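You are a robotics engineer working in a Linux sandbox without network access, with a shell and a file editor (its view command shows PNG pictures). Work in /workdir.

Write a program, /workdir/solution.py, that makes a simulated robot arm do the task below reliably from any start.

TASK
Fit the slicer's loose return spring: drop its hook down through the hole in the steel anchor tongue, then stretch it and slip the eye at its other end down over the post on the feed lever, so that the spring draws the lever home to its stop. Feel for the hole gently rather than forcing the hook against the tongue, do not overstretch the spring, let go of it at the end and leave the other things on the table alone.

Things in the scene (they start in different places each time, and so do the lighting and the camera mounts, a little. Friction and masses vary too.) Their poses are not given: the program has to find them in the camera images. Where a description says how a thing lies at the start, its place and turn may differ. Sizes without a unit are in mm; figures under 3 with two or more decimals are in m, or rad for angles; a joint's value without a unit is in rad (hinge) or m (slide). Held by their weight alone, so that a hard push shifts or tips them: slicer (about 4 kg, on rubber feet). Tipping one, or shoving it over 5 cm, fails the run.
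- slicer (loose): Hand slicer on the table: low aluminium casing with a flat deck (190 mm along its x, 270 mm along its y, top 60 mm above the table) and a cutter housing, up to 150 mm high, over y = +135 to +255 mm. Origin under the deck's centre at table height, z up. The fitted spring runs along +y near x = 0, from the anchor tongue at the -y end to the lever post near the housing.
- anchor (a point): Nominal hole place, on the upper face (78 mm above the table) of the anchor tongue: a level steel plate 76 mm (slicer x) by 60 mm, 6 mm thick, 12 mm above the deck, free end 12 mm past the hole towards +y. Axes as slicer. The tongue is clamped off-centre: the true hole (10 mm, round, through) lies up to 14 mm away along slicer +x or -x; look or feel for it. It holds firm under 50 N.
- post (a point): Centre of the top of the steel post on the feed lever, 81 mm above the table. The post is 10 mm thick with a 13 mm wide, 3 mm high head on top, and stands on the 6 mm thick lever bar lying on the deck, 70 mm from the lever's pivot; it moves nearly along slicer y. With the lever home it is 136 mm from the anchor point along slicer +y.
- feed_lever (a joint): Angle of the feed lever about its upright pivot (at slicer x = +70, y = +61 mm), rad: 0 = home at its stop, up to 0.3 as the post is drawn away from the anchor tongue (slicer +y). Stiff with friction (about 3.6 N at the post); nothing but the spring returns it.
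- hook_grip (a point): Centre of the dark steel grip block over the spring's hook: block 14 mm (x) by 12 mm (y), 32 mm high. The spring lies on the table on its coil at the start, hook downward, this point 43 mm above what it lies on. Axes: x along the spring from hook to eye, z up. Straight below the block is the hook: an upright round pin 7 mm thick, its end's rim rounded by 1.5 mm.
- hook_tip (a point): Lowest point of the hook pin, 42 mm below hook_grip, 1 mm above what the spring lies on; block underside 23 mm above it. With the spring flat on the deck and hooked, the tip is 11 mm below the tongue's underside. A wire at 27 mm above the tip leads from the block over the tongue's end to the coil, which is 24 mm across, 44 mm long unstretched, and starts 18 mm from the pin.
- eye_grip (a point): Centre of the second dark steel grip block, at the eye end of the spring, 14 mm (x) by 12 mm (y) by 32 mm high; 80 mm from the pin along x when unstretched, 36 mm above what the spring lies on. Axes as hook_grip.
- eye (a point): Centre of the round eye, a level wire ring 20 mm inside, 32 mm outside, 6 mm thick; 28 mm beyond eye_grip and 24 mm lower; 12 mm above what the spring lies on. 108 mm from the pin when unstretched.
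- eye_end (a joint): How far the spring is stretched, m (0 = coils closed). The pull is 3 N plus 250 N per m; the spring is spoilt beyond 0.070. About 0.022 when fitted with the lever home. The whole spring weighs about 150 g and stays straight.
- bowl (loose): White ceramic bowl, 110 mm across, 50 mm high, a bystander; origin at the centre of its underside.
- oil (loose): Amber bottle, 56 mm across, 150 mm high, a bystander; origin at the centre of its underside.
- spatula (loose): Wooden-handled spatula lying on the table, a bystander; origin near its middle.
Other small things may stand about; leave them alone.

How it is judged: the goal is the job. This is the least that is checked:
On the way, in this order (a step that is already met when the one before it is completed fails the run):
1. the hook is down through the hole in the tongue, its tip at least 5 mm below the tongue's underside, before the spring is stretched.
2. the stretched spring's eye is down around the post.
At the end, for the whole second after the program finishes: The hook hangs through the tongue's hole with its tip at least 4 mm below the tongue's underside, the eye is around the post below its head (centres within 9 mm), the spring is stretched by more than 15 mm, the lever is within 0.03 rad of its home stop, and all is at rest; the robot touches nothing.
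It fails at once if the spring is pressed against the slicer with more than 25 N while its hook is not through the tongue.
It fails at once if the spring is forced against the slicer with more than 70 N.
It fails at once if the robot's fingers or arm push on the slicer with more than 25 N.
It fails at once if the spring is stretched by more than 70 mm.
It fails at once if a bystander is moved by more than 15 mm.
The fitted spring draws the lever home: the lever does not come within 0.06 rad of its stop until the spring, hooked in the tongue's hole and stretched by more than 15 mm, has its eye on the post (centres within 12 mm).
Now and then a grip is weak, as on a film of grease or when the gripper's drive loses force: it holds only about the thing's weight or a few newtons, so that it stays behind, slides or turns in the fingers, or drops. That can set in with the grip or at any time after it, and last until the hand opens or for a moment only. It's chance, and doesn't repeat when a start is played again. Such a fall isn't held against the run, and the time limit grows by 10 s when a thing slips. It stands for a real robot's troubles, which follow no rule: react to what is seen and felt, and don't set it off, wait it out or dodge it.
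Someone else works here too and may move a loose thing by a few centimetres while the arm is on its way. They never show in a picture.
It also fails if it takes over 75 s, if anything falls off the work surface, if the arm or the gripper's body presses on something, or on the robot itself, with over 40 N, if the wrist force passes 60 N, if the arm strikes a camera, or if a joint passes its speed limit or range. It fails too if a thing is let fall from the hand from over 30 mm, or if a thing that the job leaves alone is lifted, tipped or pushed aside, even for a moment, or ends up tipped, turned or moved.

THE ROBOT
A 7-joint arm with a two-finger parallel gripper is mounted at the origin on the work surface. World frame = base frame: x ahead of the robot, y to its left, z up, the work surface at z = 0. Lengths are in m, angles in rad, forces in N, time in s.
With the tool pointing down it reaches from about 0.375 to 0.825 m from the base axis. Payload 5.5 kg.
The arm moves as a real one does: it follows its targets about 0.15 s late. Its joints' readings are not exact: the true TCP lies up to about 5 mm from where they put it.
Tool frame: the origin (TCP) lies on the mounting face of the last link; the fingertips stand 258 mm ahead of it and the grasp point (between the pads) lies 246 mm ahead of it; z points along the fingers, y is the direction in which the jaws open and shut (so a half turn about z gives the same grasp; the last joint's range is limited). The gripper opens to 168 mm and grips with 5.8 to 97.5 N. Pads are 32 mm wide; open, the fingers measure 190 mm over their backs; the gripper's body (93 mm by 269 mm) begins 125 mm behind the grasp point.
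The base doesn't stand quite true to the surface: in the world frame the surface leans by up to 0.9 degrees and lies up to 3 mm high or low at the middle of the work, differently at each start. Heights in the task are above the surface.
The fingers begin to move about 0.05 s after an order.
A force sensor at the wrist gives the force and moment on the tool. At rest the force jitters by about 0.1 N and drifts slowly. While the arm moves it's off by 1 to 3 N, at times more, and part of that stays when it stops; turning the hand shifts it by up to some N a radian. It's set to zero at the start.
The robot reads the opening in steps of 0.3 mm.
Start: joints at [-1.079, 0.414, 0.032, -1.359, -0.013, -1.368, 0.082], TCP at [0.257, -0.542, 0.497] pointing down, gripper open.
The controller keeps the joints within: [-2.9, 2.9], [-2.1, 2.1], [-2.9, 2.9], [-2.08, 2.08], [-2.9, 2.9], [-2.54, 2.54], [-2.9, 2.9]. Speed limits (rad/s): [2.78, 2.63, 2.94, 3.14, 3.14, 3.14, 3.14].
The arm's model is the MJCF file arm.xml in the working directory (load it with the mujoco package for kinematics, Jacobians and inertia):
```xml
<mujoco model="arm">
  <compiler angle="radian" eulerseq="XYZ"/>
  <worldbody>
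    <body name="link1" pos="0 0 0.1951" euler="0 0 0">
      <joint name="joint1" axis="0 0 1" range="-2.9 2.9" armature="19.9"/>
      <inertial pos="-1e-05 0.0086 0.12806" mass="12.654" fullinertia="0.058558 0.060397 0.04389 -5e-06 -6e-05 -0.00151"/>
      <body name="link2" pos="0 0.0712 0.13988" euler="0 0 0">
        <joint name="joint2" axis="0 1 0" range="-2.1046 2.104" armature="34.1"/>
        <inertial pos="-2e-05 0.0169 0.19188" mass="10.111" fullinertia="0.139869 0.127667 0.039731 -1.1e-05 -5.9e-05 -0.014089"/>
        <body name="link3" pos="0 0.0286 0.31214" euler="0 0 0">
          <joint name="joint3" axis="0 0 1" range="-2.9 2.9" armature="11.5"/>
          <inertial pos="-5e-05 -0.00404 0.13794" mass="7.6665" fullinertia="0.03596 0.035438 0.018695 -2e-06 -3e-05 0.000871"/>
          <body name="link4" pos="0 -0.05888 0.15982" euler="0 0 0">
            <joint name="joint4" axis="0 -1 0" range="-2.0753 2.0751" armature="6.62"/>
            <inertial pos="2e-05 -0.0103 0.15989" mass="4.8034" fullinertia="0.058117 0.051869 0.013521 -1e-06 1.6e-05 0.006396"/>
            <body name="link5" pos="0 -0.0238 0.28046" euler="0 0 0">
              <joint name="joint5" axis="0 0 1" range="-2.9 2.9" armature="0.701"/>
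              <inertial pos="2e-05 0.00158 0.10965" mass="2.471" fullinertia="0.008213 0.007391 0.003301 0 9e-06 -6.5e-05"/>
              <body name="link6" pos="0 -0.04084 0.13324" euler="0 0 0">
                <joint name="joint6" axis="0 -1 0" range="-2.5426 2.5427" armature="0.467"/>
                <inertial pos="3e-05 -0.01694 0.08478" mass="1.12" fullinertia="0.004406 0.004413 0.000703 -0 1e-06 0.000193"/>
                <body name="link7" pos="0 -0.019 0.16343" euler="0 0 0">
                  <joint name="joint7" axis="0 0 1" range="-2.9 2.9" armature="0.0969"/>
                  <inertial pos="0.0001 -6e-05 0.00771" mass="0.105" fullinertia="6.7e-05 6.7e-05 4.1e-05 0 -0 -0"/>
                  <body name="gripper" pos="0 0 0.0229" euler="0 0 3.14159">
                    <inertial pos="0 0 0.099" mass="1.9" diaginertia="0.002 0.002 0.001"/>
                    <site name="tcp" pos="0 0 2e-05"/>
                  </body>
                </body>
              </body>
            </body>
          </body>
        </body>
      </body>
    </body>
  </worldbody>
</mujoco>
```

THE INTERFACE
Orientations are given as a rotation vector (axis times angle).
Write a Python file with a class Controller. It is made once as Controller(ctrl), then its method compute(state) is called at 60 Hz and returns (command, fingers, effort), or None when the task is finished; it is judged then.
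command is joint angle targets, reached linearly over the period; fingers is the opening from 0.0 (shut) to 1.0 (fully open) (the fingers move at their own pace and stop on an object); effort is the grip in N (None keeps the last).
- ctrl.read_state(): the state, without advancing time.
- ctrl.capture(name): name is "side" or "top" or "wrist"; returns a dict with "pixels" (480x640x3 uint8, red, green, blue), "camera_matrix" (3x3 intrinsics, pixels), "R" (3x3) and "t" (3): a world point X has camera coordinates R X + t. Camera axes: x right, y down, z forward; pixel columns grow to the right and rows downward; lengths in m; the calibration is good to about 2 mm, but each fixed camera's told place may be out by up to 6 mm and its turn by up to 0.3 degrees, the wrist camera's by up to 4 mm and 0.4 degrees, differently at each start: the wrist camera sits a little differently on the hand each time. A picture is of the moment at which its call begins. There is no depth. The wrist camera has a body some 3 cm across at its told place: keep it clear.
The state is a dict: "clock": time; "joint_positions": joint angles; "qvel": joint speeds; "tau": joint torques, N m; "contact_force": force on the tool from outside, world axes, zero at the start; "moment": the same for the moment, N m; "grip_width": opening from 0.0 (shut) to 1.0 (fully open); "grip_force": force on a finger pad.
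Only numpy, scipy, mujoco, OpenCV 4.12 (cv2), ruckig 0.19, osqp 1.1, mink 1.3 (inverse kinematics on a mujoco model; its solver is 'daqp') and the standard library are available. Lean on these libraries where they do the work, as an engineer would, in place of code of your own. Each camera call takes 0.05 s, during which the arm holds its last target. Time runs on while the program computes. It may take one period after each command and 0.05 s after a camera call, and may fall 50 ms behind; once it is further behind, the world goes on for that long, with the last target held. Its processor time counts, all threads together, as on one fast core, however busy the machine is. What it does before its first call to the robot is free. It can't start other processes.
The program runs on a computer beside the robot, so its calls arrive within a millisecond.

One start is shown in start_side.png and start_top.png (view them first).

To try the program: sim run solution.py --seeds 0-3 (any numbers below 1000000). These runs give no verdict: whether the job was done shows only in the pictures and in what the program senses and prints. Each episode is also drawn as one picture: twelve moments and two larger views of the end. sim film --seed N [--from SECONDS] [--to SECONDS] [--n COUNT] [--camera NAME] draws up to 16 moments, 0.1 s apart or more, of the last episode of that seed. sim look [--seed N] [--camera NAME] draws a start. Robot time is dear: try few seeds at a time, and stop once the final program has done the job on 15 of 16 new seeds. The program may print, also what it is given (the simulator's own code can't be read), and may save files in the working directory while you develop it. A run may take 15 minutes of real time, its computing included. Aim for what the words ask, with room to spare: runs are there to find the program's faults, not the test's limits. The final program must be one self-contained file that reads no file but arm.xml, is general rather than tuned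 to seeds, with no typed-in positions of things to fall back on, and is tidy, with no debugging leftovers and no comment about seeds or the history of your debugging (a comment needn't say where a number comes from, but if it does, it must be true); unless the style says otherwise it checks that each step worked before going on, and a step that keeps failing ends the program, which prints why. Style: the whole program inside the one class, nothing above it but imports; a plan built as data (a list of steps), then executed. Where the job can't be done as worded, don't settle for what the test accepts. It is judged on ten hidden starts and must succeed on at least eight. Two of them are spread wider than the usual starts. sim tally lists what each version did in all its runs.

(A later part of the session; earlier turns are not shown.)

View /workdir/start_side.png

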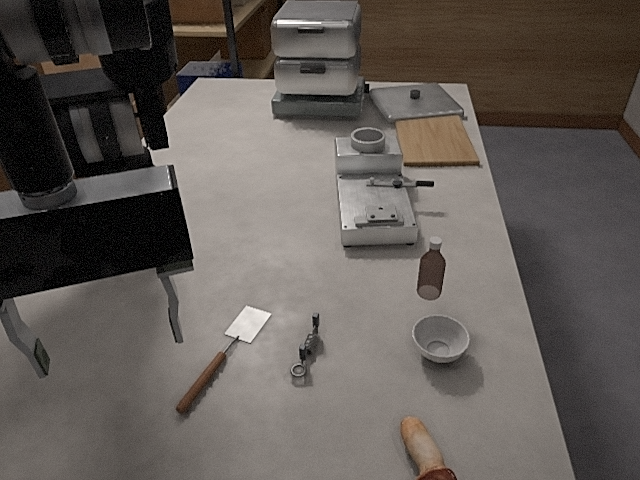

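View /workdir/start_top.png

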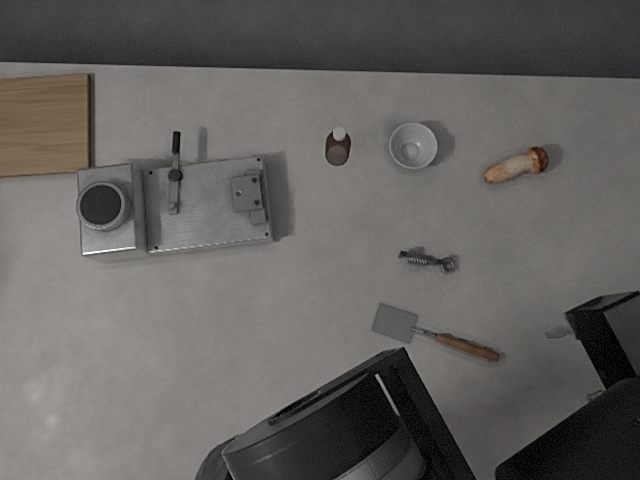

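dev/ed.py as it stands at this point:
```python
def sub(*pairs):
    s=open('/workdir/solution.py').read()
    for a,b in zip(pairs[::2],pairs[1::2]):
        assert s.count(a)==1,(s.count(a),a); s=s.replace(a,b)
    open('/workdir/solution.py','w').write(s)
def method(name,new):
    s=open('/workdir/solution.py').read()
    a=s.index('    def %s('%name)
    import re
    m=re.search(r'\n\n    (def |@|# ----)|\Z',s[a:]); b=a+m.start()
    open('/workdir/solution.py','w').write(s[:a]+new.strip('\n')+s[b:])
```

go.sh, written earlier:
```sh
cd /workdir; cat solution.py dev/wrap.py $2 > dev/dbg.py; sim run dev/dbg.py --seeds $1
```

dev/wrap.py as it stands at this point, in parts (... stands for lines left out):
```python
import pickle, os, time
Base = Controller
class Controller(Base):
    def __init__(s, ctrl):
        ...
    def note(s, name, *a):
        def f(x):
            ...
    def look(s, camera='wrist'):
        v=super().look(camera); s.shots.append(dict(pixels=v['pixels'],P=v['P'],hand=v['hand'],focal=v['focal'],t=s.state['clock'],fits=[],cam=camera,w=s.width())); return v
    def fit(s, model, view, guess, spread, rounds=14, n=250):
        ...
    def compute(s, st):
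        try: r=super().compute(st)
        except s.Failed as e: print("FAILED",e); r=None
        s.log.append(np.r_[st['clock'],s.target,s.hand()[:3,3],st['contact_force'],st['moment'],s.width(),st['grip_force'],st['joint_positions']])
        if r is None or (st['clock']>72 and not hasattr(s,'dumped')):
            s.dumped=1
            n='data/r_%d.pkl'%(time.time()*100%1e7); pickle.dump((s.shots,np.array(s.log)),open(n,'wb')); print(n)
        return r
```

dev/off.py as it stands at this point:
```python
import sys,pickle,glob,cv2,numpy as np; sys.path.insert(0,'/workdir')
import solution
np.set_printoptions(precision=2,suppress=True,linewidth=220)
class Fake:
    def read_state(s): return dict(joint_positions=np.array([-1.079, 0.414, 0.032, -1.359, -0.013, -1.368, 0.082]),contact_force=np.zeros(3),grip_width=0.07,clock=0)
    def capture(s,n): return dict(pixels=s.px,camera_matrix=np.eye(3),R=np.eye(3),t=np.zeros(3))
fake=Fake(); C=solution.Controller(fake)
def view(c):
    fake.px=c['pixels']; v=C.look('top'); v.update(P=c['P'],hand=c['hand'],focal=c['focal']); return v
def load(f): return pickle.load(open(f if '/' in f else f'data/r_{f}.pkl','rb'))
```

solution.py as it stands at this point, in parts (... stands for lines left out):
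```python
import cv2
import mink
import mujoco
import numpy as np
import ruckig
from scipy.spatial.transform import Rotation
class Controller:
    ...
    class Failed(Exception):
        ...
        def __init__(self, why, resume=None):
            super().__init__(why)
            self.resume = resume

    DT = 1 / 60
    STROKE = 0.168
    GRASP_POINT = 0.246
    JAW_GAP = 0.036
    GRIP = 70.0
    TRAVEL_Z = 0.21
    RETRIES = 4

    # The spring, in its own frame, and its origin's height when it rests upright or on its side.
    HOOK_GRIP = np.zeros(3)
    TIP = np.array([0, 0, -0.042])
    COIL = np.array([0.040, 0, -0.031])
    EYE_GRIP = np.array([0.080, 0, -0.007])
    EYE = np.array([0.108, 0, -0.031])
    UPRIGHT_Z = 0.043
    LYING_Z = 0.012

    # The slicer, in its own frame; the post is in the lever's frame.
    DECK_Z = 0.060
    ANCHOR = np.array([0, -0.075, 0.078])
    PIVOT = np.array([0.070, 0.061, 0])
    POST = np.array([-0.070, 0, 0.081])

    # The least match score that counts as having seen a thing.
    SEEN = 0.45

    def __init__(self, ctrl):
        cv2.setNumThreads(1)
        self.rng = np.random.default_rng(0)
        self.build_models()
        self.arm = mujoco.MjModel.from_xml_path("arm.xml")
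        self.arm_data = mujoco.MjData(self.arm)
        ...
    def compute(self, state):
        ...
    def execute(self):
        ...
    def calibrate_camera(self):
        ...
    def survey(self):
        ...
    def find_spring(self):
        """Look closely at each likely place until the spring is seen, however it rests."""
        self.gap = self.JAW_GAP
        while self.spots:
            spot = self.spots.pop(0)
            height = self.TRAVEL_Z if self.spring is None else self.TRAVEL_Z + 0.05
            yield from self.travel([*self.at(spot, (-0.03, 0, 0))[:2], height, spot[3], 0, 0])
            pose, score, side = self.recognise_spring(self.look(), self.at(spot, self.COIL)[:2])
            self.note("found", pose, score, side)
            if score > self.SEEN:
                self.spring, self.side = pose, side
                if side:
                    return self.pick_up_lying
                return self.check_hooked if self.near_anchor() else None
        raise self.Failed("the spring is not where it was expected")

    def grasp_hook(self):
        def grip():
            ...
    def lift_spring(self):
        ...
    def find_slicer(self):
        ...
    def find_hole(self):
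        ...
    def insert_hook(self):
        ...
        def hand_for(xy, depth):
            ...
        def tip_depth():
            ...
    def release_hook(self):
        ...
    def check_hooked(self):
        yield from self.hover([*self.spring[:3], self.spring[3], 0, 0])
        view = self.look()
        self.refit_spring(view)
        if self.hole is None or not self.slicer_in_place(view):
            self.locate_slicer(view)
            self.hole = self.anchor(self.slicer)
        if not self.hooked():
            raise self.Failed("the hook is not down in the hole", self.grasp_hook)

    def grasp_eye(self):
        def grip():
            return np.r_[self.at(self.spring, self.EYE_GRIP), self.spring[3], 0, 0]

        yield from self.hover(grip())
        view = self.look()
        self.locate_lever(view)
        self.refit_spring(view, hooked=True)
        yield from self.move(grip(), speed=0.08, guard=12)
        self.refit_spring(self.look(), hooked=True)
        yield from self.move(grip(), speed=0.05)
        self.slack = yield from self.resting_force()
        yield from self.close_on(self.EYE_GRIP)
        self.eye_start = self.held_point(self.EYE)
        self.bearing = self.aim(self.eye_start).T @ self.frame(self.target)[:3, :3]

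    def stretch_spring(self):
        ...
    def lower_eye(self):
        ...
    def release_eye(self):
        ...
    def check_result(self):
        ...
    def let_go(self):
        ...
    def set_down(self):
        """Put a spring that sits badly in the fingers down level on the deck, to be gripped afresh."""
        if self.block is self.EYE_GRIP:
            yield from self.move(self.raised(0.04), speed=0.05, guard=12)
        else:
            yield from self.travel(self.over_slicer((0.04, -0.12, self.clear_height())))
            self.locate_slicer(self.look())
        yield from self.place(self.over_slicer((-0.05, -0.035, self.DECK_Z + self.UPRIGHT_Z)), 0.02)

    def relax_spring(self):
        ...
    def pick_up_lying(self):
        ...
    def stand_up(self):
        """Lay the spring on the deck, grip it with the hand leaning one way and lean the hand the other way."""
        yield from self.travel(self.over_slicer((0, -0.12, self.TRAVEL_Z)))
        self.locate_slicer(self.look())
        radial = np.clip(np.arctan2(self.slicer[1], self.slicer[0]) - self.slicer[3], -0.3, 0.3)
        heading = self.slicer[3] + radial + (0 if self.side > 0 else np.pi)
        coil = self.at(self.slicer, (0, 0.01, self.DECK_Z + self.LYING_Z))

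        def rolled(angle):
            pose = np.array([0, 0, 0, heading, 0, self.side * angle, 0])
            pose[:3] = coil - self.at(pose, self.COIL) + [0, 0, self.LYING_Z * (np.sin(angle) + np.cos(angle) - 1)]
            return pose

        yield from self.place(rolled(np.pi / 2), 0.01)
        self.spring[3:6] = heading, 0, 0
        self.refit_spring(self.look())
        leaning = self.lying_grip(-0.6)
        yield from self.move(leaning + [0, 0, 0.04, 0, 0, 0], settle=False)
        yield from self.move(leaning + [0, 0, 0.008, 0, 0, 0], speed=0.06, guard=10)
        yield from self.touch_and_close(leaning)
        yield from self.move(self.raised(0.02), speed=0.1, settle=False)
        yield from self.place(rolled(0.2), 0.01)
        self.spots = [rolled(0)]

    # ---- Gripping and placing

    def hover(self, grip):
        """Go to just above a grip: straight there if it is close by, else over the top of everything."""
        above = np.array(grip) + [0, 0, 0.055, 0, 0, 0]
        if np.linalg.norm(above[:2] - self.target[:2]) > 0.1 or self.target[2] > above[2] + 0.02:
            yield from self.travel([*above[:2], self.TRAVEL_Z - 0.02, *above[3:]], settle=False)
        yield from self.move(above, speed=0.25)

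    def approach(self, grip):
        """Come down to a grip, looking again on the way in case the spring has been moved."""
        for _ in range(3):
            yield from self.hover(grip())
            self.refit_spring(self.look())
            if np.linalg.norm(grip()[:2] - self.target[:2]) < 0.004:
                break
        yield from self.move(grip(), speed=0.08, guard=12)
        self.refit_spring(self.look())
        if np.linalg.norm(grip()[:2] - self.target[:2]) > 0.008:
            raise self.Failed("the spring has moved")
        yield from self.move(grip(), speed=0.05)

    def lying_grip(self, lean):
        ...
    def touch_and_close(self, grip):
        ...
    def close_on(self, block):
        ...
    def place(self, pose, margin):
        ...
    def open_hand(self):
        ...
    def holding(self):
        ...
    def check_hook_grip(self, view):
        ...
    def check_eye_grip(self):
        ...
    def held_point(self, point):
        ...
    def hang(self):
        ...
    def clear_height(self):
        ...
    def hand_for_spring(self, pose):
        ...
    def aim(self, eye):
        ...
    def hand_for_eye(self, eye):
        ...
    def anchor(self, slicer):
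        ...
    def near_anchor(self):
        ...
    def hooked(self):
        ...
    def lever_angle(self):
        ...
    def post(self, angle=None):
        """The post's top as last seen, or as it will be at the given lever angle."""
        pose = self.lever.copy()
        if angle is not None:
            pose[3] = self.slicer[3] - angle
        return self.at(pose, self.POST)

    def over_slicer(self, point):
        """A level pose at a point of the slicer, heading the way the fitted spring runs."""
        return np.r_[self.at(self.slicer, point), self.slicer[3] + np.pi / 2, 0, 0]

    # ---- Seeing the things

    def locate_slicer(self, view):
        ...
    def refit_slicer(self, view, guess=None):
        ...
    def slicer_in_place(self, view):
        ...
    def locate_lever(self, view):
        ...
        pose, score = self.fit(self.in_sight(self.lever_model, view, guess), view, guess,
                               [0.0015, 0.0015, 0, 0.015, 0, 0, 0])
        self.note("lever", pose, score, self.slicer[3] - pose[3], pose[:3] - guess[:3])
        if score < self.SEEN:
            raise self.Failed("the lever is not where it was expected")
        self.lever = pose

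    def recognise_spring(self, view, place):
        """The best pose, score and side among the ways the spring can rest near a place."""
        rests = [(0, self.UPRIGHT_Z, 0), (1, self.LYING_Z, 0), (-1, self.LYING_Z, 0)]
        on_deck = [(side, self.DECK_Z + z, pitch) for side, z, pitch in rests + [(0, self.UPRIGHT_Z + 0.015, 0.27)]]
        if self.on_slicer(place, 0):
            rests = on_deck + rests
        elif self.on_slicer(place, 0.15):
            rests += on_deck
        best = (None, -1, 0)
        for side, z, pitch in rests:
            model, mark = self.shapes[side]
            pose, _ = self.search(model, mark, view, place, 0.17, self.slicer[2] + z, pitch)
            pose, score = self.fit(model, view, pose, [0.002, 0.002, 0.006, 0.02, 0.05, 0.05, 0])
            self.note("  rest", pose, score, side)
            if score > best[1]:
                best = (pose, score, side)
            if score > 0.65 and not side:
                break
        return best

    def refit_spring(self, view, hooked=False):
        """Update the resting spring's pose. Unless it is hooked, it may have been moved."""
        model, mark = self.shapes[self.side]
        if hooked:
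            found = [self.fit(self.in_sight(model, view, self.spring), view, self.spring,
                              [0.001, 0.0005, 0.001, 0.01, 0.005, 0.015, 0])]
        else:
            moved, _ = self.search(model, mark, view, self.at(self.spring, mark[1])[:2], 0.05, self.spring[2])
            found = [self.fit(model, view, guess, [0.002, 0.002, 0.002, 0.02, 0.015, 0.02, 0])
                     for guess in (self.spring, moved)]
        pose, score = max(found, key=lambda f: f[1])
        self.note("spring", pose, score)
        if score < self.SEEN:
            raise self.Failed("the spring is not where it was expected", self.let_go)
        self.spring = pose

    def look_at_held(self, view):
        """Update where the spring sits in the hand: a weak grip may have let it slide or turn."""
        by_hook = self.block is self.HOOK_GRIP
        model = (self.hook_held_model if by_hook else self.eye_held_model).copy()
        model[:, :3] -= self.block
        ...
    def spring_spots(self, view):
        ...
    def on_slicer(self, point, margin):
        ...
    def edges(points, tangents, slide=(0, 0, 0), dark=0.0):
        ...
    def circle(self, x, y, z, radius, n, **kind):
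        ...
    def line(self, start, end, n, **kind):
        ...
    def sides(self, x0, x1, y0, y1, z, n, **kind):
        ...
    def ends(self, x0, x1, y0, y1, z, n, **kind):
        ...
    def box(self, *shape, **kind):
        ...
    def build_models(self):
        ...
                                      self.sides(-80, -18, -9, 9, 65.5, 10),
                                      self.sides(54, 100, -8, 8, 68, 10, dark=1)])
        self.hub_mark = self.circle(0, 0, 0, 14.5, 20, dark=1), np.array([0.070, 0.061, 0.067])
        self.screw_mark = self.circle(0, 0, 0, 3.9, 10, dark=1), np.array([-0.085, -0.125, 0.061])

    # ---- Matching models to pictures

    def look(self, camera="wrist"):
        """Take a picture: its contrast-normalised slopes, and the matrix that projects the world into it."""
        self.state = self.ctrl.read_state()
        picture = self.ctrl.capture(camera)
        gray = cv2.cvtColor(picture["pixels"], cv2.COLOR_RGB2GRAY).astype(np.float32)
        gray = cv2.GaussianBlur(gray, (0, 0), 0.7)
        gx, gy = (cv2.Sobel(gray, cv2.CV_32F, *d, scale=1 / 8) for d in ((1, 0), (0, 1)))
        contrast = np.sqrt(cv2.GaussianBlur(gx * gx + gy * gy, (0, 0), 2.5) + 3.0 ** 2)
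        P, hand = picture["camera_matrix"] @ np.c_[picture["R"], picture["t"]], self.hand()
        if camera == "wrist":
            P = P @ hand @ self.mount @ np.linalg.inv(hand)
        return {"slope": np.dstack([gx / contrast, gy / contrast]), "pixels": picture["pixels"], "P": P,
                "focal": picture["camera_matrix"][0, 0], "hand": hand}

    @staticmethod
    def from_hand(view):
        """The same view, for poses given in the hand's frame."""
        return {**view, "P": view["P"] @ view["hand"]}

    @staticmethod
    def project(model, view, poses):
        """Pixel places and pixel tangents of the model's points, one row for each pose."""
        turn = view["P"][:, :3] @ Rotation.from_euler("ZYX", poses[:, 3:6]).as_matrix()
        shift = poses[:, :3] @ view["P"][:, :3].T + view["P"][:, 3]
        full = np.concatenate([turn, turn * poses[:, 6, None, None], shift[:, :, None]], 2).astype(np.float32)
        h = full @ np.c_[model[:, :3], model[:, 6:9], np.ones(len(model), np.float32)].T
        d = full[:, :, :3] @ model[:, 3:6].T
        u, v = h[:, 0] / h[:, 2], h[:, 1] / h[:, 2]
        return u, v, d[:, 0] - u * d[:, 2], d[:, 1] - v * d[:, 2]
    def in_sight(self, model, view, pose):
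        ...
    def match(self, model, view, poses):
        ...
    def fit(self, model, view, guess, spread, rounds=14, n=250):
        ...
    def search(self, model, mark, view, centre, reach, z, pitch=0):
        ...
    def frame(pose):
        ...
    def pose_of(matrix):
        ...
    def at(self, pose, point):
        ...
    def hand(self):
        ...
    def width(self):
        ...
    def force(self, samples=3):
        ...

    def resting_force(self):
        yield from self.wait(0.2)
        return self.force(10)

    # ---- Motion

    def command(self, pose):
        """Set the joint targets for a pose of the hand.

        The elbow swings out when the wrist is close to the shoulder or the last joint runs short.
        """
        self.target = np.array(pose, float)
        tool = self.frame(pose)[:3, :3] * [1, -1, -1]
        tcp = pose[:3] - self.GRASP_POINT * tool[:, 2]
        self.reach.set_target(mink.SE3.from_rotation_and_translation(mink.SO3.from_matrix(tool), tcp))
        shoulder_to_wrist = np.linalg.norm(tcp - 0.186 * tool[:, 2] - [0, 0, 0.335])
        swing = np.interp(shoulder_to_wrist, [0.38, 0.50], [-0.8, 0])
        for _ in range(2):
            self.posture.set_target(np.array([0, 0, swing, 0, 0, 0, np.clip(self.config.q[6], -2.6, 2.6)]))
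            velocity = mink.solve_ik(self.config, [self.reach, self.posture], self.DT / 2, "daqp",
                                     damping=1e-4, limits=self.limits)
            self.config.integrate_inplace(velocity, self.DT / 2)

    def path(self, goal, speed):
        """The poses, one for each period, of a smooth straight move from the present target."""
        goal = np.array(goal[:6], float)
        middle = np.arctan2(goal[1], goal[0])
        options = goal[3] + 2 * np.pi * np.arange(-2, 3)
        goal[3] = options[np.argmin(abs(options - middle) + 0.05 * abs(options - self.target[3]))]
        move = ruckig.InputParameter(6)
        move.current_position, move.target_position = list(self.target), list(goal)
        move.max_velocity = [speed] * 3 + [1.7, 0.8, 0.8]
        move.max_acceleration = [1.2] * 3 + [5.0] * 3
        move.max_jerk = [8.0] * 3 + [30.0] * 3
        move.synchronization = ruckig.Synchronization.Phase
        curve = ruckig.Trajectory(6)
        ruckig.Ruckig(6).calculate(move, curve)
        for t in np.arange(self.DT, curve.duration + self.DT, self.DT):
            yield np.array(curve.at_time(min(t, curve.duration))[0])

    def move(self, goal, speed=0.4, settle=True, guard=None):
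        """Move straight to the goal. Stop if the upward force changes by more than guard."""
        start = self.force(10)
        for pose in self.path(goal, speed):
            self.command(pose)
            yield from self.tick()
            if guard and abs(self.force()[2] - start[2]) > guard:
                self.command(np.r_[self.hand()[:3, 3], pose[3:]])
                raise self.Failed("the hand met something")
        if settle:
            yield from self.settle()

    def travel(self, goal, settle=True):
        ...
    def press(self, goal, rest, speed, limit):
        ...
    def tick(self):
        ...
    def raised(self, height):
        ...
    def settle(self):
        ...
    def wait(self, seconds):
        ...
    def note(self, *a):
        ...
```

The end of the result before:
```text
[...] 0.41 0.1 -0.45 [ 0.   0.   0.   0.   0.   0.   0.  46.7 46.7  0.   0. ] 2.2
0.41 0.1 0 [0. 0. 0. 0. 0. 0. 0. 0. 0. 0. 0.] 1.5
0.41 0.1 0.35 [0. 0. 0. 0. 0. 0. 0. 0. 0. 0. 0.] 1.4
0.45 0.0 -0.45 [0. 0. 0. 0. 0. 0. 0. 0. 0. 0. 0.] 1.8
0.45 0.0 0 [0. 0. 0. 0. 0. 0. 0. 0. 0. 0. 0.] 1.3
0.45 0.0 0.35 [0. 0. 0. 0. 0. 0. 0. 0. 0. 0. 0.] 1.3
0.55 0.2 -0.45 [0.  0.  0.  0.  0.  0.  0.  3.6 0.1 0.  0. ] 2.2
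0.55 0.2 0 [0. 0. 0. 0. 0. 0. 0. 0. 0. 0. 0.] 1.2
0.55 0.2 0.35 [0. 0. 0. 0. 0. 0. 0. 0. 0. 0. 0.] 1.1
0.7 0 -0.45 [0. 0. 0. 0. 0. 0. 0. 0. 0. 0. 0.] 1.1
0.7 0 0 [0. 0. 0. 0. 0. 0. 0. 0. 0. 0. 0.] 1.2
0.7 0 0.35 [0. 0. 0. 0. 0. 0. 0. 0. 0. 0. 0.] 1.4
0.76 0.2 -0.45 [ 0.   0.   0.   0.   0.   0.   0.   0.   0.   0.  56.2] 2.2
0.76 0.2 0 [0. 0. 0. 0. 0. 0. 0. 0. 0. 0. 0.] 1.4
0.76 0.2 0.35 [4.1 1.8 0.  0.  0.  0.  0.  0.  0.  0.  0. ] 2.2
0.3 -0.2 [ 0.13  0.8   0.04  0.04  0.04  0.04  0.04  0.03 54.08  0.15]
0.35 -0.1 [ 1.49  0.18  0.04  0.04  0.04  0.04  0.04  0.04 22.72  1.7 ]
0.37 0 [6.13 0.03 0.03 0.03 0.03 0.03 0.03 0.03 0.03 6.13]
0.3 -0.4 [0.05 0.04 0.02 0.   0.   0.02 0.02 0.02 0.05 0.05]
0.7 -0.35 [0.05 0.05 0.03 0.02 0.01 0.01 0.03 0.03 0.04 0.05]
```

```bash
cd /workdir; python - <<'E'
import sys; sys.path.insert(0,'dev')
from ed import *
method('command','''
    def command(self, pose):
        """Set the joint targets for a pose of the hand. The elbow also swings if the last joint runs short."""
        self.target = np.array(pose, float)
        tool = self.frame(pose)[:3, :3] * [1, -1, -1]
        self.reach.set_target(mink.SE3.from_rotation_and_translation(
            mink.SO3.from_matrix(tool), pose[:3] - self.GRASP_POINT * tool[:, 2]))
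        swing = self.elbow_swing(pose)
        for _ in range(2):
            self.posture.set_target(np.array([0, 0, swing, 0, 0, 0, np.clip(self.config.q[6], -2.6, 2.6)]))
            velocity = mink.solve_ik(self.config, [self.reach, self.posture], self.DT / 2, "daqp",
                                     damping=1e-4, limits=self.limits)
            self.config.integrate_inplace(velocity, self.DT / 2)

    def elbow_swing(self, pose):
        """The angle for joint 3: swinging the elbow out lets the wrist come closer to the shoulder."""
        wrist = self.at(pose, (0, 0, self.GRASP_POINT + 0.186))
        return np.interp(np.linalg.norm(wrist - [0, 0, 0.335]), [0.38, 0.50], [-0.8, 0])
''')
sub("middle = np.arctan2(goal[1], goal[0])","middle = np.arctan2(goal[1], goal[0]) + 0.7 * self.elbow_swing(goal)",
"""                raise self.Failed("the hand met something")
""","""                raise self.Failed("the hand met something")
            if np.linalg.norm(self.reach.compute_error(self.config)[:3]) > 0.02:
                self.command(self.pose_of(self.hand()))
                raise self.Failed("the place is out of the arm's reach")
""",
"""        yield from self.place(self.over_slicer((-0.05, -0.035, self.DECK_Z + self.UPRIGHT_Z)), 0.02)
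""","""        pose = self.over_slicer((-0.04, -0.035, self.DECK_Z + self.UPRIGHT_Z))
        pose[3] += np.clip(self.slicer_skew(), 0, 0.55)
        yield from self.place(pose, 0.02)
""",
"""        radial = np.clip(np.arctan2(self.slicer[1], self.slicer[0]) - self.slicer[3], -0.3, 0.3)
        heading = self.slicer[3] + radial + (0 if self.side > 0 else np.pi)
""","""        heading = self.slicer[3] + np.clip(self.slicer_skew(), -0.3, 0.3) + (0 if self.side > 0 else np.pi)
""",
"    def over_slicer(self, point):",'''    def slicer_skew(self):
        """The angle from the slicer's x to the line out from the base: the hand leans best across that line."""
        return np.arctan2(self.slicer[1], self.slicer[0]) - self.slicer[3]

    def over_slicer(self, point):''',
"self.command(self.pose_of(self.hand()))","self.command(np.r_[self.hand()[:3, 3], pose[3:]])")
E
cat > dev/inj.py <<'E'
    def active(s):
        g=s.run; n=[]
        while g is not None: n.append(g.gi_code.co_name); g=g.gi_yieldfrom
        return n
    _c=compute
    def compute(s,st):
        r=s._c(st)
        if r is None: return r
        if not hasattr(s,'t0') and s.STEP in s.active(): s.t0=st['clock']
        t=st['clock']-getattr(s,'t0',1e9)-s.DELAY
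        if 0<t<s.SOFT: return r[0],r[1],5.8
        if s.SOFT<=t<s.SOFT+s.OPEN: return r[0],s.WIDE/0.168,5.8
        return r
    WIDE=0.0126
E
(cat dev/inj.py; echo "    STEP='find_slicer'; DELAY=0.1; SOFT=0.5; OPEN=0.4") > dev/i1.py
bash dev/go.sh 7 dev/i1.py | grep -v '  rest'
```

```text
seed 7: stopped at 18.50 s: the force at the wrist passed 60 N (18.5 s, 3.25 s of it while the program computed)
  peaks (forces smoothed over 0.04 s; joint_speed as a share of its limit): {'wrist_N': 79.21, 'joint_speed': 0.69}
  printed:
    0.0 pads [ 0.4  0.  -0.5  2.6  0.   0.   0. ] 1.6589
    0.1 top slicer [ 464.6   88.7    2.7 -162.7    0.     0.     0. ] 1.2686
    0.1 spots [ 0.4 -0.2  0.   0.   0.   0.   0. ] [1.1 0.6 0.5 0.5]
    2.3 found [ 401.5 -213.7   32.6    1.   -37.6   17.5    0. ] 0.8370 0.0000
    4.1 spring [ 401.9 -213.3   39.1    1.4  -12.    12.     0. ] 0.9022
    5.3 spring [ 402.2 -213.2   38.2   -1.   -14.5   14.3    0. ] 0.9111
    7.6 held [ -0.2   0.1  -0.1   0.6 -13.1   8.7   0. ] 1.0372
    8.8 s, find_slicer: the spring has slipped out of the fingers
    10.1 found [ 313.1   56.5    7.1 -234.3    5.6   20.     0. ] 0.4561 -1.0000
    15.3 spring [ 394.8  -42.8    0.7 1372.8   -5.3   16.     0. ] 0.5720
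seed 7 drawn, picture: /workdir/pics/film_15_7.png
1 run
```

```bash
cd /workdir; sim film --seed 7 --from 8 --to 18.5 --n 12 --camera wrist
```

View /workdir/pics/film_15_7.png

```text
picture: /workdir/pics/part_1_7.png
```

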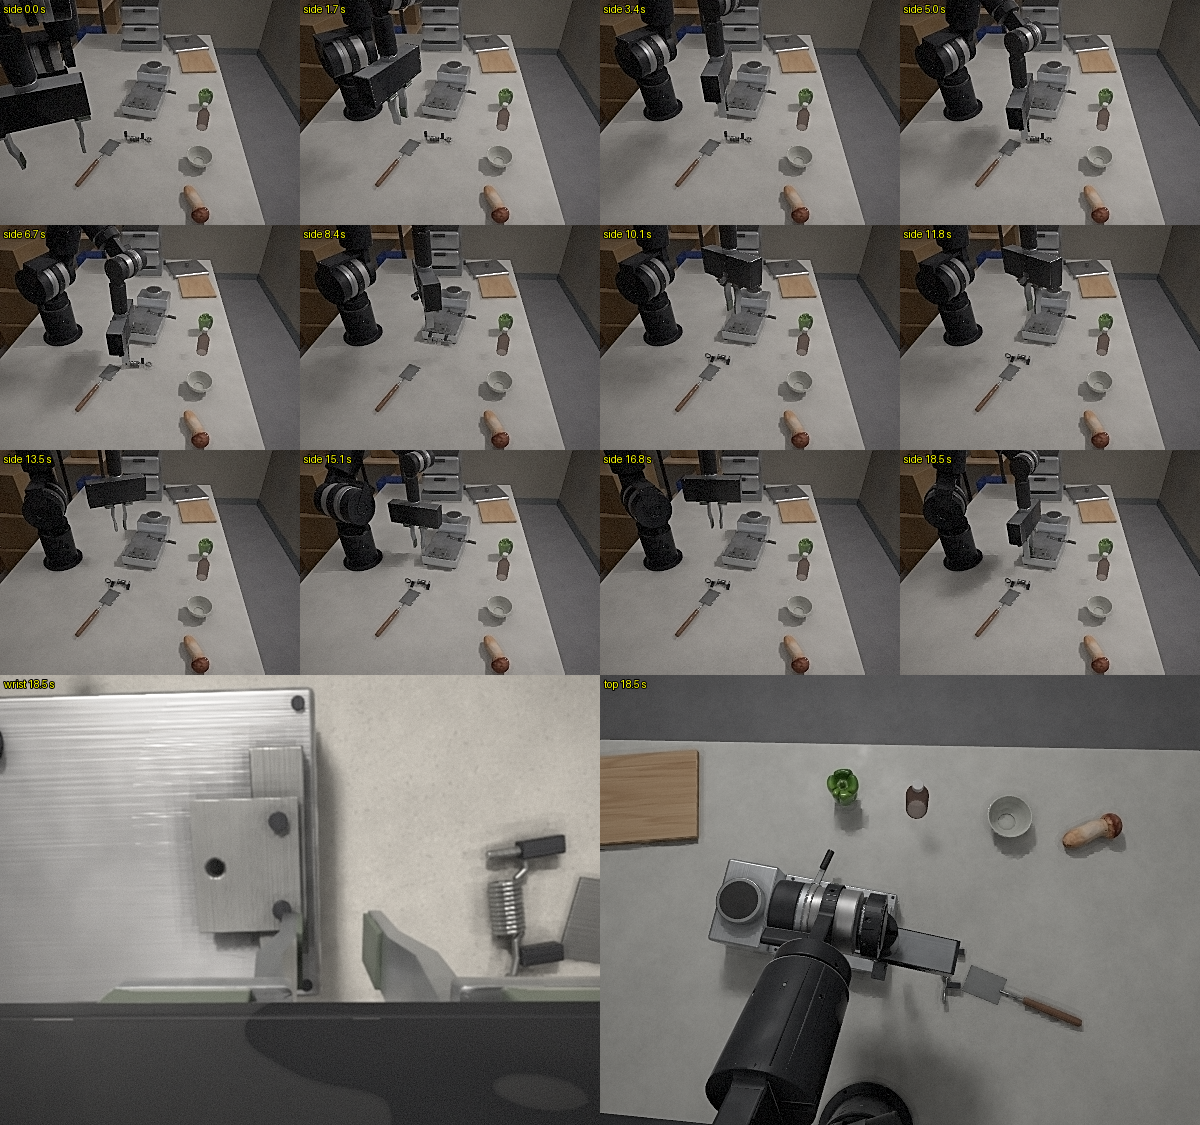

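```bash
cd /workdir; python - <<'E'
import sys; sys.path.insert(0,'dev')
from ed import *
method('search','''
    def search(self, model, mark, view, centre, reach, z):
        """The best level pose at height z whose mark lies within reach of centre, and its score."""
        return self.swing(model, mark, view, self.find_marks(mark, view, centre, reach, z), z)

    def find_marks(self, mark, view, centre, reach, z):
        """The points around centre that look most like the mark of a model at height z."""
        z = z + mark[1][2]
        step = self.grain(view, [*centre, z])
        xs, ys = (c + np.arange(-r, r, step) for c, r in zip(centre, np.broadcast_to(reach, 2)))
        grid = np.zeros((len(xs), len(ys), 7))
        grid[..., 0], grid[..., 1], grid[..., 2] = xs[:, None], ys, z
        heat = self.match(mark[0], view, grid.reshape(-1, 7)).reshape(grid.shape[:2])
        peaks = heat == cv2.dilate(heat, np.ones((7, 7)))
        return grid[peaks][np.argsort(-heat[peaks])[:30], :3]

    def swing(self, model, mark, view, points, z, pitch=0):
        """The best pose at height z that has its mark on the line of sight to one of the points, and its score."""
        offset = self.at([0, 0, 0, 0, pitch, 0], mark[1])
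        camera = -np.linalg.solve(view["P"][:, :3], view["P"][:, 3])
        points = camera + (points - camera) * (z + offset[2] - camera[2]) / (points[:, 2:] - camera[2])
        step = self.grain(view, points[0])
        turn = step / np.hypot(*offset[:2])
        yaws = np.arange(-np.pi, np.pi, 1.2 * turn)
        poses = np.zeros((len(points), len(yaws), 7))
        poses[..., :3] = points[:, None] - Rotation.from_euler("z", yaws[:, None]).apply(offset)
        poses[..., 3], poses[..., 4] = yaws, pitch
        scores = self.match(model, view, poses.reshape(-1, 7)).reshape(len(points), -1)
        peaks = (scores >= np.roll(scores, 1, 1)) & (scores >= np.roll(scores, -1, 1))
        found = [self.fit(model, view, pose, [step, step, 0.004, turn, 0, 0, 0], rounds=5, n=80)
                 for pose in poses[peaks][np.argsort(-scores[peaks])[:10]]]
        return max(found, key=lambda f: f[1])

    @staticmethod
    def grain(view, point):
        """The search step at a point: a little over one pixel."""
        return 1.2 * (view["P"] @ [*point, 1])[2] / view["focal"]
''')
E
cat > dev/t7.py <<'E'
from off import *
def parts(model,v,p):
    k=np.digitize(model[:,0],[.012,.066,.089]); return np.array([C.match(model[k==i],v,p[None])[0] for i in range(4)])
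for f,idx in (('2016868',(2,8,14)),('2089766',(2,3,4,6,10,11,15)),('1997249',(2,3,8,9,11,12)),('1988964',(2,3,4,9)),('1988997',(2,9)),('1980859',(2,3))):
    sh,_=load(f)
    for i in idx:
        v=view(sh[i]); place=(v['hand']@[.06,0,0,1])[:2]; pts=C.find_marks(C.shapes[0][1],v,place,.17,.043); r=[]
        for side,z in ((0,.043),(0,.103),(1,.012),(-1,.012),(1,.072),(-1,.072)):
            m,mk=C.shapes[side]; p,_=C.swing(m,mk,v,pts,z); p,s=C.fit(m,v,p,[0.002, 0.002, 0.006, 0.02, 0.05, 0.05, 0]); r.append((s,side,z,parts(m,v,p)))
        r.sort(key=lambda a:-a[0]); print(f,i,*['%.2f %d %.2f %s |'%a for a in r[:3]])
E
python dev/t7.py
```

```text
2016868 2 0.79 0 0.04 [1.38 0.54 1.11 0.58] | 0.39 0 0.10 [0.34 0.63 1.1  0.04] | 0.34 -1 0.01 [0.42 0.03 0.67 0.14] |
2016868 8 0.82 0 0.04 [1.35 0.43 1.26 0.67] | 0.39 -1 0.01 [ 0.56  0.02  0.78 -0.05] | 0.36 1 0.01 [ 0.62  0.    0.58 -0.01] |
2016868 14 0.90 1 0.01 [0.99 0.55 1.34 0.55] | 0.54 1 0.07 [0.6  0.5  0.6  0.35] | 0.52 -1 0.07 [0.42 0.61 0.77 0.02] |
2089766 2 0.84 0 0.04 [1.32 0.54 1.2  0.7 ] | 0.35 0 0.10 [0.05 0.41 0.72 0.32] | 0.35 -1 0.01 [0.6  0.04 0.52 0.07] |
2089766 3 0.95 0 0.04 [1.28 0.66 1.29 0.86] | 0.44 1 0.01 [0.28 0.37 0.86 0.15] | 0.40 -1 0.01 [0.38 0.06 0.78 0.47] |
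2089766 4 0.86 0 0.04 [1.23 0.65 1.2  0.71] | 0.37 0 0.10 [0.59 0.46 0.55 0.16] | 0.36 -1 0.01 [ 0.45 -0.02  0.62  0.49] |
2089766 6 0.44 1 0.07 [ 0.43  0.03  1.14 -0.09] | 0.42 1 0.01 [0.55 0.13 0.65 0.23] | 0.41 -1 0.07 [0.5  0.03 0.77 0.34] |
2089766 10 0.86 0 0.10 [1.29 0.63 1.3  0.66] | 0.55 -1 0.01 [0.53 0.16 0.58 1.49] | 0.46 -1 0.07 [0.44 0.49 0.51 0.35] |
2089766 11 0.75 0 0.10 [0.15 0.83 1.05 0.85] | 0.42 0 0.04 [0.38 0.57 0.81 0.22] | 0.38 1 0.01 [0.56 0.09 0.63 0.06] |
2089766 15 0.50 0 0.10 [0.33 0.48 1.12 0.37] | 0.48 -1 0.01 [0.44 0.13 0.47 1.45] | 0.47 -1 0.07 [0.52 0.06 0.83 0.56] |
1997249 2 0.80 0 0.04 [1.33 0.46 1.17 0.65] | 0.49 -1 0.01 [0.39 0.22 0.81 0.73] | 0.44 -1 0.07 [0.62 0.17 0.49 0.51] |
1997249 3 0.86 0 0.04 [1.19 0.72 1.31 0.66] | 0.45 1 0.01 [0.6  0.15 0.61 0.44] | 0.38 1 0.07 [0.58 0.14 0.23 0.71] |
1997249 8 0.50 -1 0.01 [0.61 0.17 0.8  0.29] | 0.41 1 0.07 [0.2  0.35 0.59 0.77] | 0.41 1 0.01 [0.54 0.13 0.59 0.36] |
1997249 9 0.43 1 0.01 [0.44 0.28 0.53 0.52] | 0.35 -1 0.01 [0.3  0.12 0.52 0.67] | 0.34 1 0.07 [0.5  0.11 0.53 0.01] |
1997249 11 0.41 -1 0.01 [0.58 0.19 0.6  0.07] | 0.37 1 0.01 [0.45 0.06 0.62 0.31] | 0.35 1 0.07 [0.12 0.19 0.81 0.41] |
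1997249 12 0.47 -1 0.01 [0.68 0.12 0.66 0.29] | 0.45 1 0.01 [0.63 0.11 0.69 0.2 ] | 0.37 -1 0.07 [ 0.58 -0.12  0.64  0.42] |
1988964 2 0.83 0 0.04 [1.36 0.62 1.11 0.63] | 0.38 1 0.01 [ 0.61  0.06  0.63 -0.01] | 0.37 1 0.07 [0.1  0.04 1.02 0.53] |
1988964 3 0.88 0 0.04 [1.32 0.59 1.08 0.78] | 0.39 -1 0.01 [0.31 0.01 0.81 0.61] | 0.37 1 0.07 [0.3  0.01 0.64 0.88] |
1988964 4 0.84 0 0.04 [1.28 0.47 1.17 0.74] | 0.42 1 0.07 [0.13 0.06 0.71 1.46] | 0.33 -1 0.01 [0.21 0.13 0.74 0.22] |
1988964 9 0.53 0 0.10 [1.03 0.45 1.38 0.06] | 0.46 1 0.07 [0.44 0.1  0.71 0.8 ] | 0.43 1 0.01 [0.48 0.24 0.29 1.03] |
1988997 2 0.82 0 0.04 [1.28 0.55 1.31 0.62] | 0.42 1 0.07 [0.43 0.08 0.66 0.71] | 0.39 -1 0.01 [0.46 0.08 0.74 0.2 ] |
1988997 9 0.48 1 0.01 [0.38 0.35 0.91 0.16] | 0.46 1 0.07 [ 0.63  0.08  0.9  -0.08] | 0.45 0 0.10 [0.9  0.4  1.09 0.08] |
1980859 2 0.83 0 0.04 [1.28 0.59 1.34 0.61] | 0.43 1 0.07 [0.44 0.14 0.62 0.69] | 0.40 -1 0.01 [0.5  0.07 0.77 0.12] |
1980859 3 0.92 0 0.04 [1.28 0.67 1.32 0.77] | 0.38 1 0.01 [0.26 0.09 0.62 0.97] | 0.36 -1 0.01 [0.38 0.06 0.76 0.11] |
```

```bash
cd /workdir; cat > dev/t8.py <<'E'
from off import *
ims=[]
for f,i in (('1988964',9),('1988997',9)):
    sh,_=load(f); v=view(sh[i]); place=(v['hand']@[.06,0,0,1])[:2]; pts=C.find_marks(C.shapes[0][1],v,place,.17,.043)
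    m,mk=C.shapes[0]; p0,_=C.swing(m,mk,v,pts,.103); print(p0*1000)
    for k in range(5):
        p,s=C.fit(m,v,p0,[0.002, 0.002, 0.006, 0.02, 0.05, 0.05, 0]); print(p*1000,s)
    p,s=C.fit(m,v,p0,[0.002, 0.002, 0.006, 0.02, 0.05, 0.05, 0],n=3000);print('big',p*1000,s)
    im=cv2.resize(sh[i]['pixels'][:,:,::-1],None,fx=4,fy=4,interpolation=cv2.INTER_CUBIC)
    for q,col in ((p0,(0,0,255)),(p,(0,255,0))):
      u,w,_,_=C.project(m,v,q[None])
      for a,b in zip(u[0],w[0]): cv2.circle(im,(int(a*4+2),int(b*4+2)),1,col,-1)
    ims.append(im[150:1200,1200:1700])
cv2.imwrite('data/v.png',np.hstack(ims))
E
python dev/t8.py
```

View /workdir/data/v.png

```text
[  555.26   198.19   102.46 -1406.07     0.       0.       0.  ]
[  555.17   198.18   100.89 -1403.63   -11.95   -20.07     0.  ] 0.526310920715332
[  555.15   198.19   101.1  -1403.48   -11.64   -20.49     0.  ] 0.5264281630516052
[  555.16   198.19   101.11 -1403.54   -11.61   -20.29     0.  ] 0.5260875821113586
[  555.18   198.2    100.98 -1404.26   -12.2    -19.74     0.  ] 0.526033878326416
[  555.15   198.18   101.12 -1403.68   -11.13   -19.84     0.  ] 0.5260228514671326
big [  555.16   198.19   101.13 -1403.57   -11.45   -20.11     0.  ] 0.5264275074005127
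[  546.95   158.79    97.63 -1803.48     0.       0.       0.  ]
[  546.82   160.38    99.43 -1805.9    -92.56   -26.22     0.  ] 0.4538392722606659
[  546.64   158.43    92.39 -1804.49   -99.6    -37.55     0.  ] 0.42540913820266724
[  546.81   160.4     99.29 -1805.6    -94.98   -26.35     0.  ] 0.45476222038269043
[  546.83   160.4     99.28 -1806.03   -95.43   -26.1      0.  ] 0.45503076910972595
[  546.86   160.35    99.21 -1806.42   -93.98   -25.18     0.  ] 0.45419737696647644
big [  546.86   160.35    99.2  -1806.5    -94.1    -25.55     0.  ] 0.4547061026096344
```

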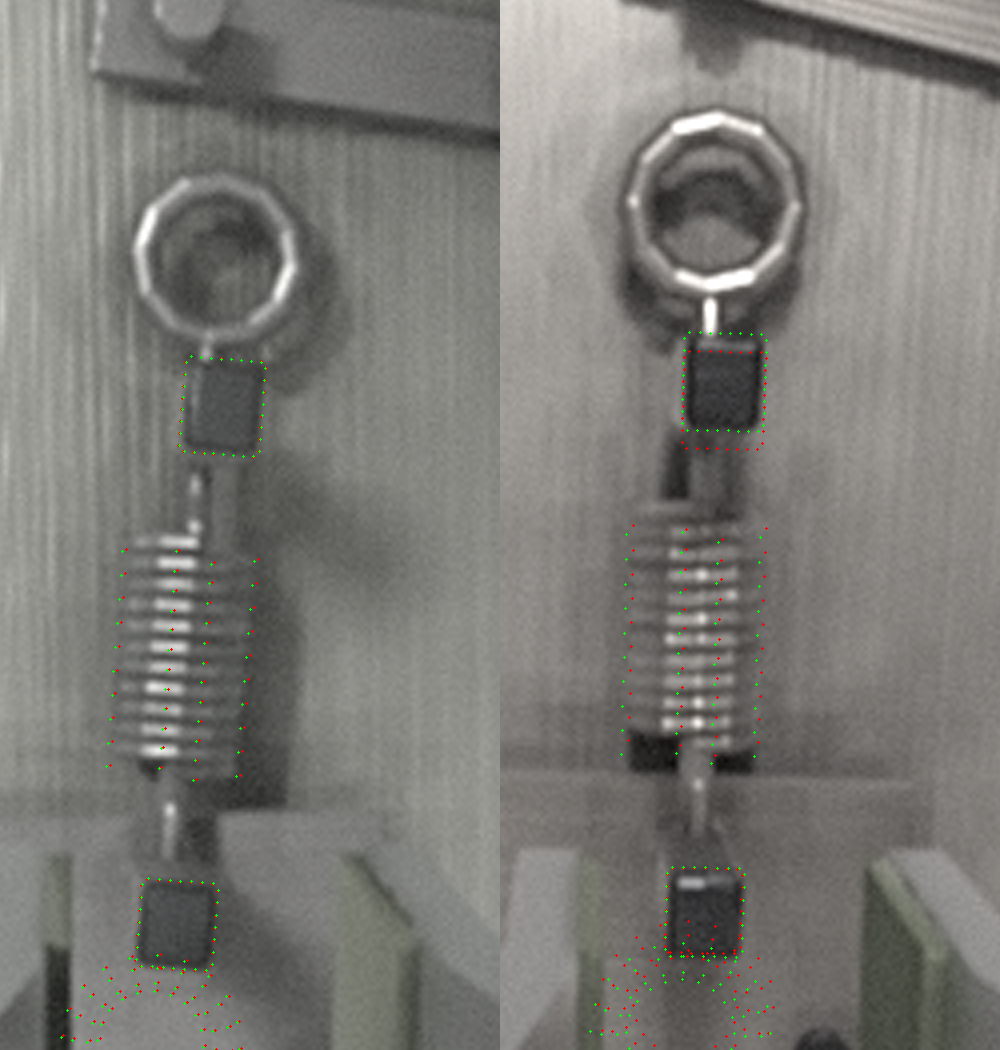

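```bash
cd /workdir; python - <<'E'
import sys; sys.path.insert(0,'dev')
from ed import *
method('look','''
    def look(self, camera="wrist"):
        """Take a picture. The view holds its slopes, sharp and blurred, and the matrix that projects into it."""
        self.state = self.ctrl.read_state()
        picture = self.ctrl.capture(camera)
        gray = cv2.cvtColor(picture["pixels"], cv2.COLOR_RGB2GRAY).astype(np.float32)
        P, hand, blur = picture["camera_matrix"] @ np.c_[picture["R"], picture["t"]], self.hand(), 0.8
        if camera == "wrist":
            P, blur = P @ hand @ self.mount @ np.linalg.inv(hand), 1.5
        return {"pixels": picture["pixels"], "slope": self.slopes(gray, 0.7), "blurred": self.slopes(gray, blur),
                "grain": 1.4 * blur / picture["camera_matrix"][0, 0], "P": P, "hand": hand}

    @staticmethod
    def slopes(gray, blur):
        """The brightness gradient divided by the contrast nearby."""
        gray = cv2.GaussianBlur(gray, (0, 0), blur)
        gx, gy = (cv2.Sobel(gray, cv2.CV_32F, *axis, scale=1 / 8) for axis in ((1, 0), (0, 1)))
        contrast = np.sqrt(cv2.GaussianBlur(gx * gx + gy * gy, (0, 0), 3.5 * blur) + 3.0 ** 2)
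        return np.dstack([gx / contrast, gy / contrast])

    @staticmethod
    def blurred(view):
        return {**view, "slope": view["blurred"]}
''')
sub("heat = self.match(mark[0], view, grid","heat = self.match(mark[0], self.blurred(view), grid",
"np.ones((7, 7)))","np.ones((5, 5)))",
"""        scores = self.match(model, view, poses.reshape(-1, 7)).reshape(len(points), -1)
""","""        scores = self.match(model, self.blurred(view), poses.reshape(-1, 7)).reshape(len(points), -1)
""",
"""        found = [self.fit(model, view, pose, [step, step, 0.004, turn, 0, 0, 0], rounds=5, n=80)
                 for pose in poses[peaks][np.argsort(-scores[peaks])[:10]]]
        return max(found, key=lambda f: f[1])
""","""        spread = np.array([step, step, 0.005, turn, 0, 0, 0])
        rough = [self.fit(model, self.blurred(view), pose, spread, rounds=5, n=80)
                 for pose in poses[peaks][np.argsort(-scores[peaks])[:8]]]
        rough.sort(key=lambda found: -found[1])
        return max((self.fit(model, view, pose, spread / 2, rounds=6, n=100) for pose, _ in rough[:4]),
                   key=lambda found: found[1])
""",
'''"""The search step at a point: a little over one pixel."""
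        return 1.2 * (view["P"] @ [*point, 1])[2] / view["focal"]''','''"""The search step at a point, in m."""
        return view["grain"] * (view["P"] @ [*point, 1])[2]''')
method('recognise_spring','''
    def recognise_spring(self, view, place):
        """The best pose, score and side among the ways the spring can rest near a place."""
        rests = [(0, self.UPRIGHT_Z, 0), (1, self.LYING_Z, 0), (-1, self.LYING_Z, 0)]
        on_deck = [(side, self.DECK_Z + z, pitch) for side, z, pitch in rests + [(0, self.UPRIGHT_Z + 0.015, 0.27)]]
        rests = on_deck + rests if self.on_slicer(place, 0) else rests + on_deck
        points = self.find_marks(self.shapes[0][1], view, place, 0.22, self.slicer[2] + self.UPRIGHT_Z)
        best = (None, -1, 0)
        for side, z, pitch in rests:
            model, mark = self.shapes[side]
            pose, _ = self.swing(model, mark, view, points, self.slicer[2] + z, pitch)
            pose, score = max((self.fit(model, view, pose, [0.002, 0.002, 0.005, 0.015, tilt, tilt, 0])
                               for tilt in (0.02, 0.08)), key=lambda found: found[1])
            self.note("  rest", pose, score, side)
            inside_slicer = z < self.DECK_Z and self.on_slicer(self.at(pose, (0.04, 0, 0)), -0.01)
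            if score > best[1] and self.all_parts_seen(model, view, pose) and not inside_slicer:
                best = (pose, score, side)
            if best[1] > 0.75:
                break
        return best

    def all_parts_seen(self, model, view, pose):
        """Whether the hook block, the coil, the eye block and the eye each match on their own."""
        part = np.digitize(model[:, 0], [0.012, 0.066, 0.089])
        scores = [self.match(model[part == i], view, pose[None])[0] for i in range(4)]
        self.note("  parts", str(np.round(scores,2)))
        return np.all(np.greater(scores, [0.6, 0.25, 0.6, 0.15]))
''')
sub("""            self.note("found", pose, score, side)
            if score > self.SEEN:""","""            self.note("found", pose, score, side)
            if score > self.SURELY_SEEN:""",
"""    # The least match score that counts as having seen a thing.
    SEEN = 0.45
""","""    # The least match score for a thing where it is expected, and for one found by a wide search.
    SEEN = 0.45
    SURELY_SEEN = 0.6
""",
"JAW_GAP = 0.036","JAW_GAP = 0.032")
method('refit_spring','''
    def refit_spring(self, view, hooked=False):
        """Update the resting spring's pose. Unless it is hooked, it may have been moved."""
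        model, mark = self.shapes[self.side]
        spread = [0.001, 0.0005, 0.001, 0.01, 0.005, 0.015, 0] if hooked else [0.002] * 3 + [0.02, 0.015, 0.02, 0]
        pose, score = self.fit(self.in_sight(model, view, self.spring), view, self.spring, spread)
        if not hooked and score < 0.75:
            guess, _ = self.search(model, mark, view, self.at(self.spring, mark[1])[:2], 0.06, self.spring[2])
            moved, moved_score = self.fit(model, view, guess, spread)
            if moved_score > max(score, self.SURELY_SEEN) and self.all_parts_seen(model, view, moved):
                pose, score = moved, moved_score
        self.note("spring", pose, score)
        if score < self.SEEN:
            raise self.Failed("the spring is not where it was expected", self.let_go)
        self.spring = pose
''')
method('hover','''
    def hover(self, grip):
        """Go to just above a grip: straight there if it is close by, else over the top of everything."""
        above = np.array(grip) + [0, 0, 0.055, 0, 0, 0]
        if self.on_slicer(above, 0.06):
            above[2] = max(above[2], self.slicer[2] + 0.105)
        if np.linalg.norm(above[:2] - self.target[:2]) > 0.1 or self.target[2] > above[2] + 0.02:
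            yield from self.travel([*above[:2], self.TRAVEL_Z - 0.02, *above[3:]], settle=False)
        yield from self.move(above, speed=0.25)
''')
sub("""        yield from self.move(grip(), speed=0.08, guard=12)
        self.refit_spring(self.look())
""","""        beside_slicer = self.on_slicer(self.spring, 0.045) and self.spring[2] < self.DECK_Z
        yield from self.move(grip(), *((0.015, True, 4) if beside_slicer else (0.08, True, 12)))
        self.refit_spring(self.look())
""")
sub("""        yield from self.move(grip(), *((0.015, True, 4) if beside_slicer else (0.08, True, 12)))
""","""        speed, guard = (0.015, 4) if beside_slicer else (0.08, 12)
        yield from self.move(grip(), speed, guard=guard)
""")
E
sed -i "s/focal=v\['focal'\]/grain=v['grain']/; s/if r is None or (st\['clock'\]>72 and/if r is None or ((st['clock']>72 or np.linalg.norm(st['contact_force'])>35) and/" dev/wrap.py
sed -i "s/v=C.look('top'); v.update(P=c\['P'\],hand=c\['hand'\],focal=c\['focal'\])/v=C.look(c['cam']); v.update(P=c['P'],hand=c['hand'],grain=v['grain']\/(454 if c['cam']=='wrist' else 543))/" dev/off.py
cat > dev/t7.py <<'E'
from off import *
import time
for f,idx,sl in (('2016868',(2,8,14),(.508,.17,.002,-.08)),('2089766',(2,3,4,6,10,11,15),(.496,.099,.003,-.25)),('1997249',(2,3,8,9,11,12),(.535,.046,0,-.13)),('1988964',(2,3,4,9),(.553,.195,0,.267)),('1988997',(2,3,9),(.544,.159,0,-.25)),('1980859',(2,3),(.544,.159,0,-.25)),('2095294',(2,3,4,5,6,13),(.415,.1,-.003,.04))):
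    sh,_=load(f); C.slicer=np.r_[sl,0,0,0]
    for i in idx:
        v=view(sh[i]); place=(v['hand']@[.06,0,0,1])[:2]; t=time.time(); p,s,side=C.recognise_spring(v,place)
        print(f,i,None if p is None else p*1000,round(s,2),side,'%.2fs'%(time.time()-t))
    v=view(sh[1]); print('top',C.search(C.slicer_model,C.hub_mark,v,(0.6,0),(0.35,0.6),0))
E
python dev/t7.py
```

```text
2016868 2 [ 476.39 -231.33   38.97   86.4     8.02    8.1     0.  ] 0.79 0 0.28s
2016868 8 [ 480.13 -235.82   39.3   531.37    7.41   19.22    0.  ] 0.82 0 0.30s
2016868 14 [ 491.84 -258.08   13.82  507.77   24.22   46.52    0.  ] 0.9 1 0.42s
top (array([ 0.51,  0.17,  0.  , -0.08,  0.  ,  0.  ,  0.  ]), 1.1854841709136963)
2089766 2 [ 496.38 -194.31   40.39  905.96    6.4     1.35    0.  ] 0.84 0 0.29s
2089766 3 [ 496.44 -194.35   44.14  905.29   12.49    6.01    0.  ] 0.95 0 0.45s
2089766 4 [ 496.64 -194.41   43.04  904.89    5.97    8.45    0.  ] 0.86 0 0.62s
2089766 6 None -1 0 1.33s
2089766 10 [ 480.93   25.37  102.74 1298.      6.64   14.      0.  ] 0.86 0 0.35s
2089766 11 None -1 0 1.30s
2089766 15 None -1 0 1.35s
top (array([ 0.5 ,  0.1 , -0.  , -0.26,  0.  ,  0.  ,  0.  ]), 1.2924556732177734)
1997249 2 [ 511.95 -152.77   37.18 -649.19   15.24    5.21    0.  ] 0.8 0 0.31s
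1997249 3 [ 510.49 -153.29   36.02 -643.76    4.39    1.46    0.  ] 0.86 0 0.35s
1997249 8 None -1 0 1.38s
1997249 9 None -1 0 1.50s
1997249 11 None -1 0 1.50s
1997249 12 None -1 0 1.36s
top (array([ 0.54,  0.04, -0.  , -0.14,  0.  ,  0.  ,  0.  ]), 1.2296210527420044)
1988964 2 [  555.13  -246.84    37.63 -1104.67    14.3    -14.44     0.  ] 0.82 0 0.30s
1988964 3 [  555.49  -246.23    40.35 -1105.26    20.01    -9.61     0.  ] 0.87 0 0.48s
1988964 4 [  555.64  -246.16    40.81 -1109.06    18.17    -4.93     0.  ] 0.83 0 0.66s
1988964 9 [ 567.82  120.11  100.08 1725.17   -6.69   29.3     0.  ] 0.78 0 0.38s
top (array([ 0.55,  0.2 , -0.  ,  0.27,  0.  ,  0.  ,  0.  ]), 1.0522984266281128)
1988997 2 [ 402.68 -191.07   35.73 -599.58    2.83    9.87    0.  ] 0.82 0 0.30s
1988997 3 [ 419.84 -199.22   36.76 -603.16   -1.      3.65    0.  ] 0.91 0 0.52s
1988997 9 [ 528.29   84.15  102.   1324.87  -13.49   15.15    0.  ] 0.76 0 0.39s
top (array([ 0.55,  0.16,  0.01, -0.25,  0.  ,  0.  ,  0.  ]), 1.268437147140503)
1980859 2 [ 402.74 -191.08   35.88 -601.88    6.05   10.2     0.  ] 0.83 0 0.31s
1980859 3 [ 419.86 -199.24   36.94 -604.18    0.12    7.89    0.  ] 0.91 0 0.48s
top (array([ 0.55,  0.16,  0.01, -0.25,  0.  ,  0.  ,  0.  ]), 1.270630121231079)
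2095294 2 [ 349.05 -210.8    33.75  390.86  -35.85    8.99    0.  ] 0.85 0 0.32s
2095294 3 [ 349.2  -211.46   32.39  391.38  -34.01    5.58    0.  ] 0.88 0 0.50s
2095294 4 [ 349.22 -211.48   35.1   388.74  -23.56    7.41    0.  ] 0.9 0 0.67s
2095294 5 [ 348.57 -211.8    34.52  393.69  -31.07    4.26    0.  ] 0.76 0 0.26s
2095294 6 [ 349.12 -212.01   34.9   392.1   -26.65    5.99    0.  ] 0.92 0 0.52s
2095294 13 [ 406.67   25.66   98.34 1544.35   -4.37   -2.96    0.  ] 0.89 0 0.87s
top (array([0.42, 0.1 , 0.  , 0.05, 0.  , 0.  , 0.  ]), 1.3123977184295654)
```

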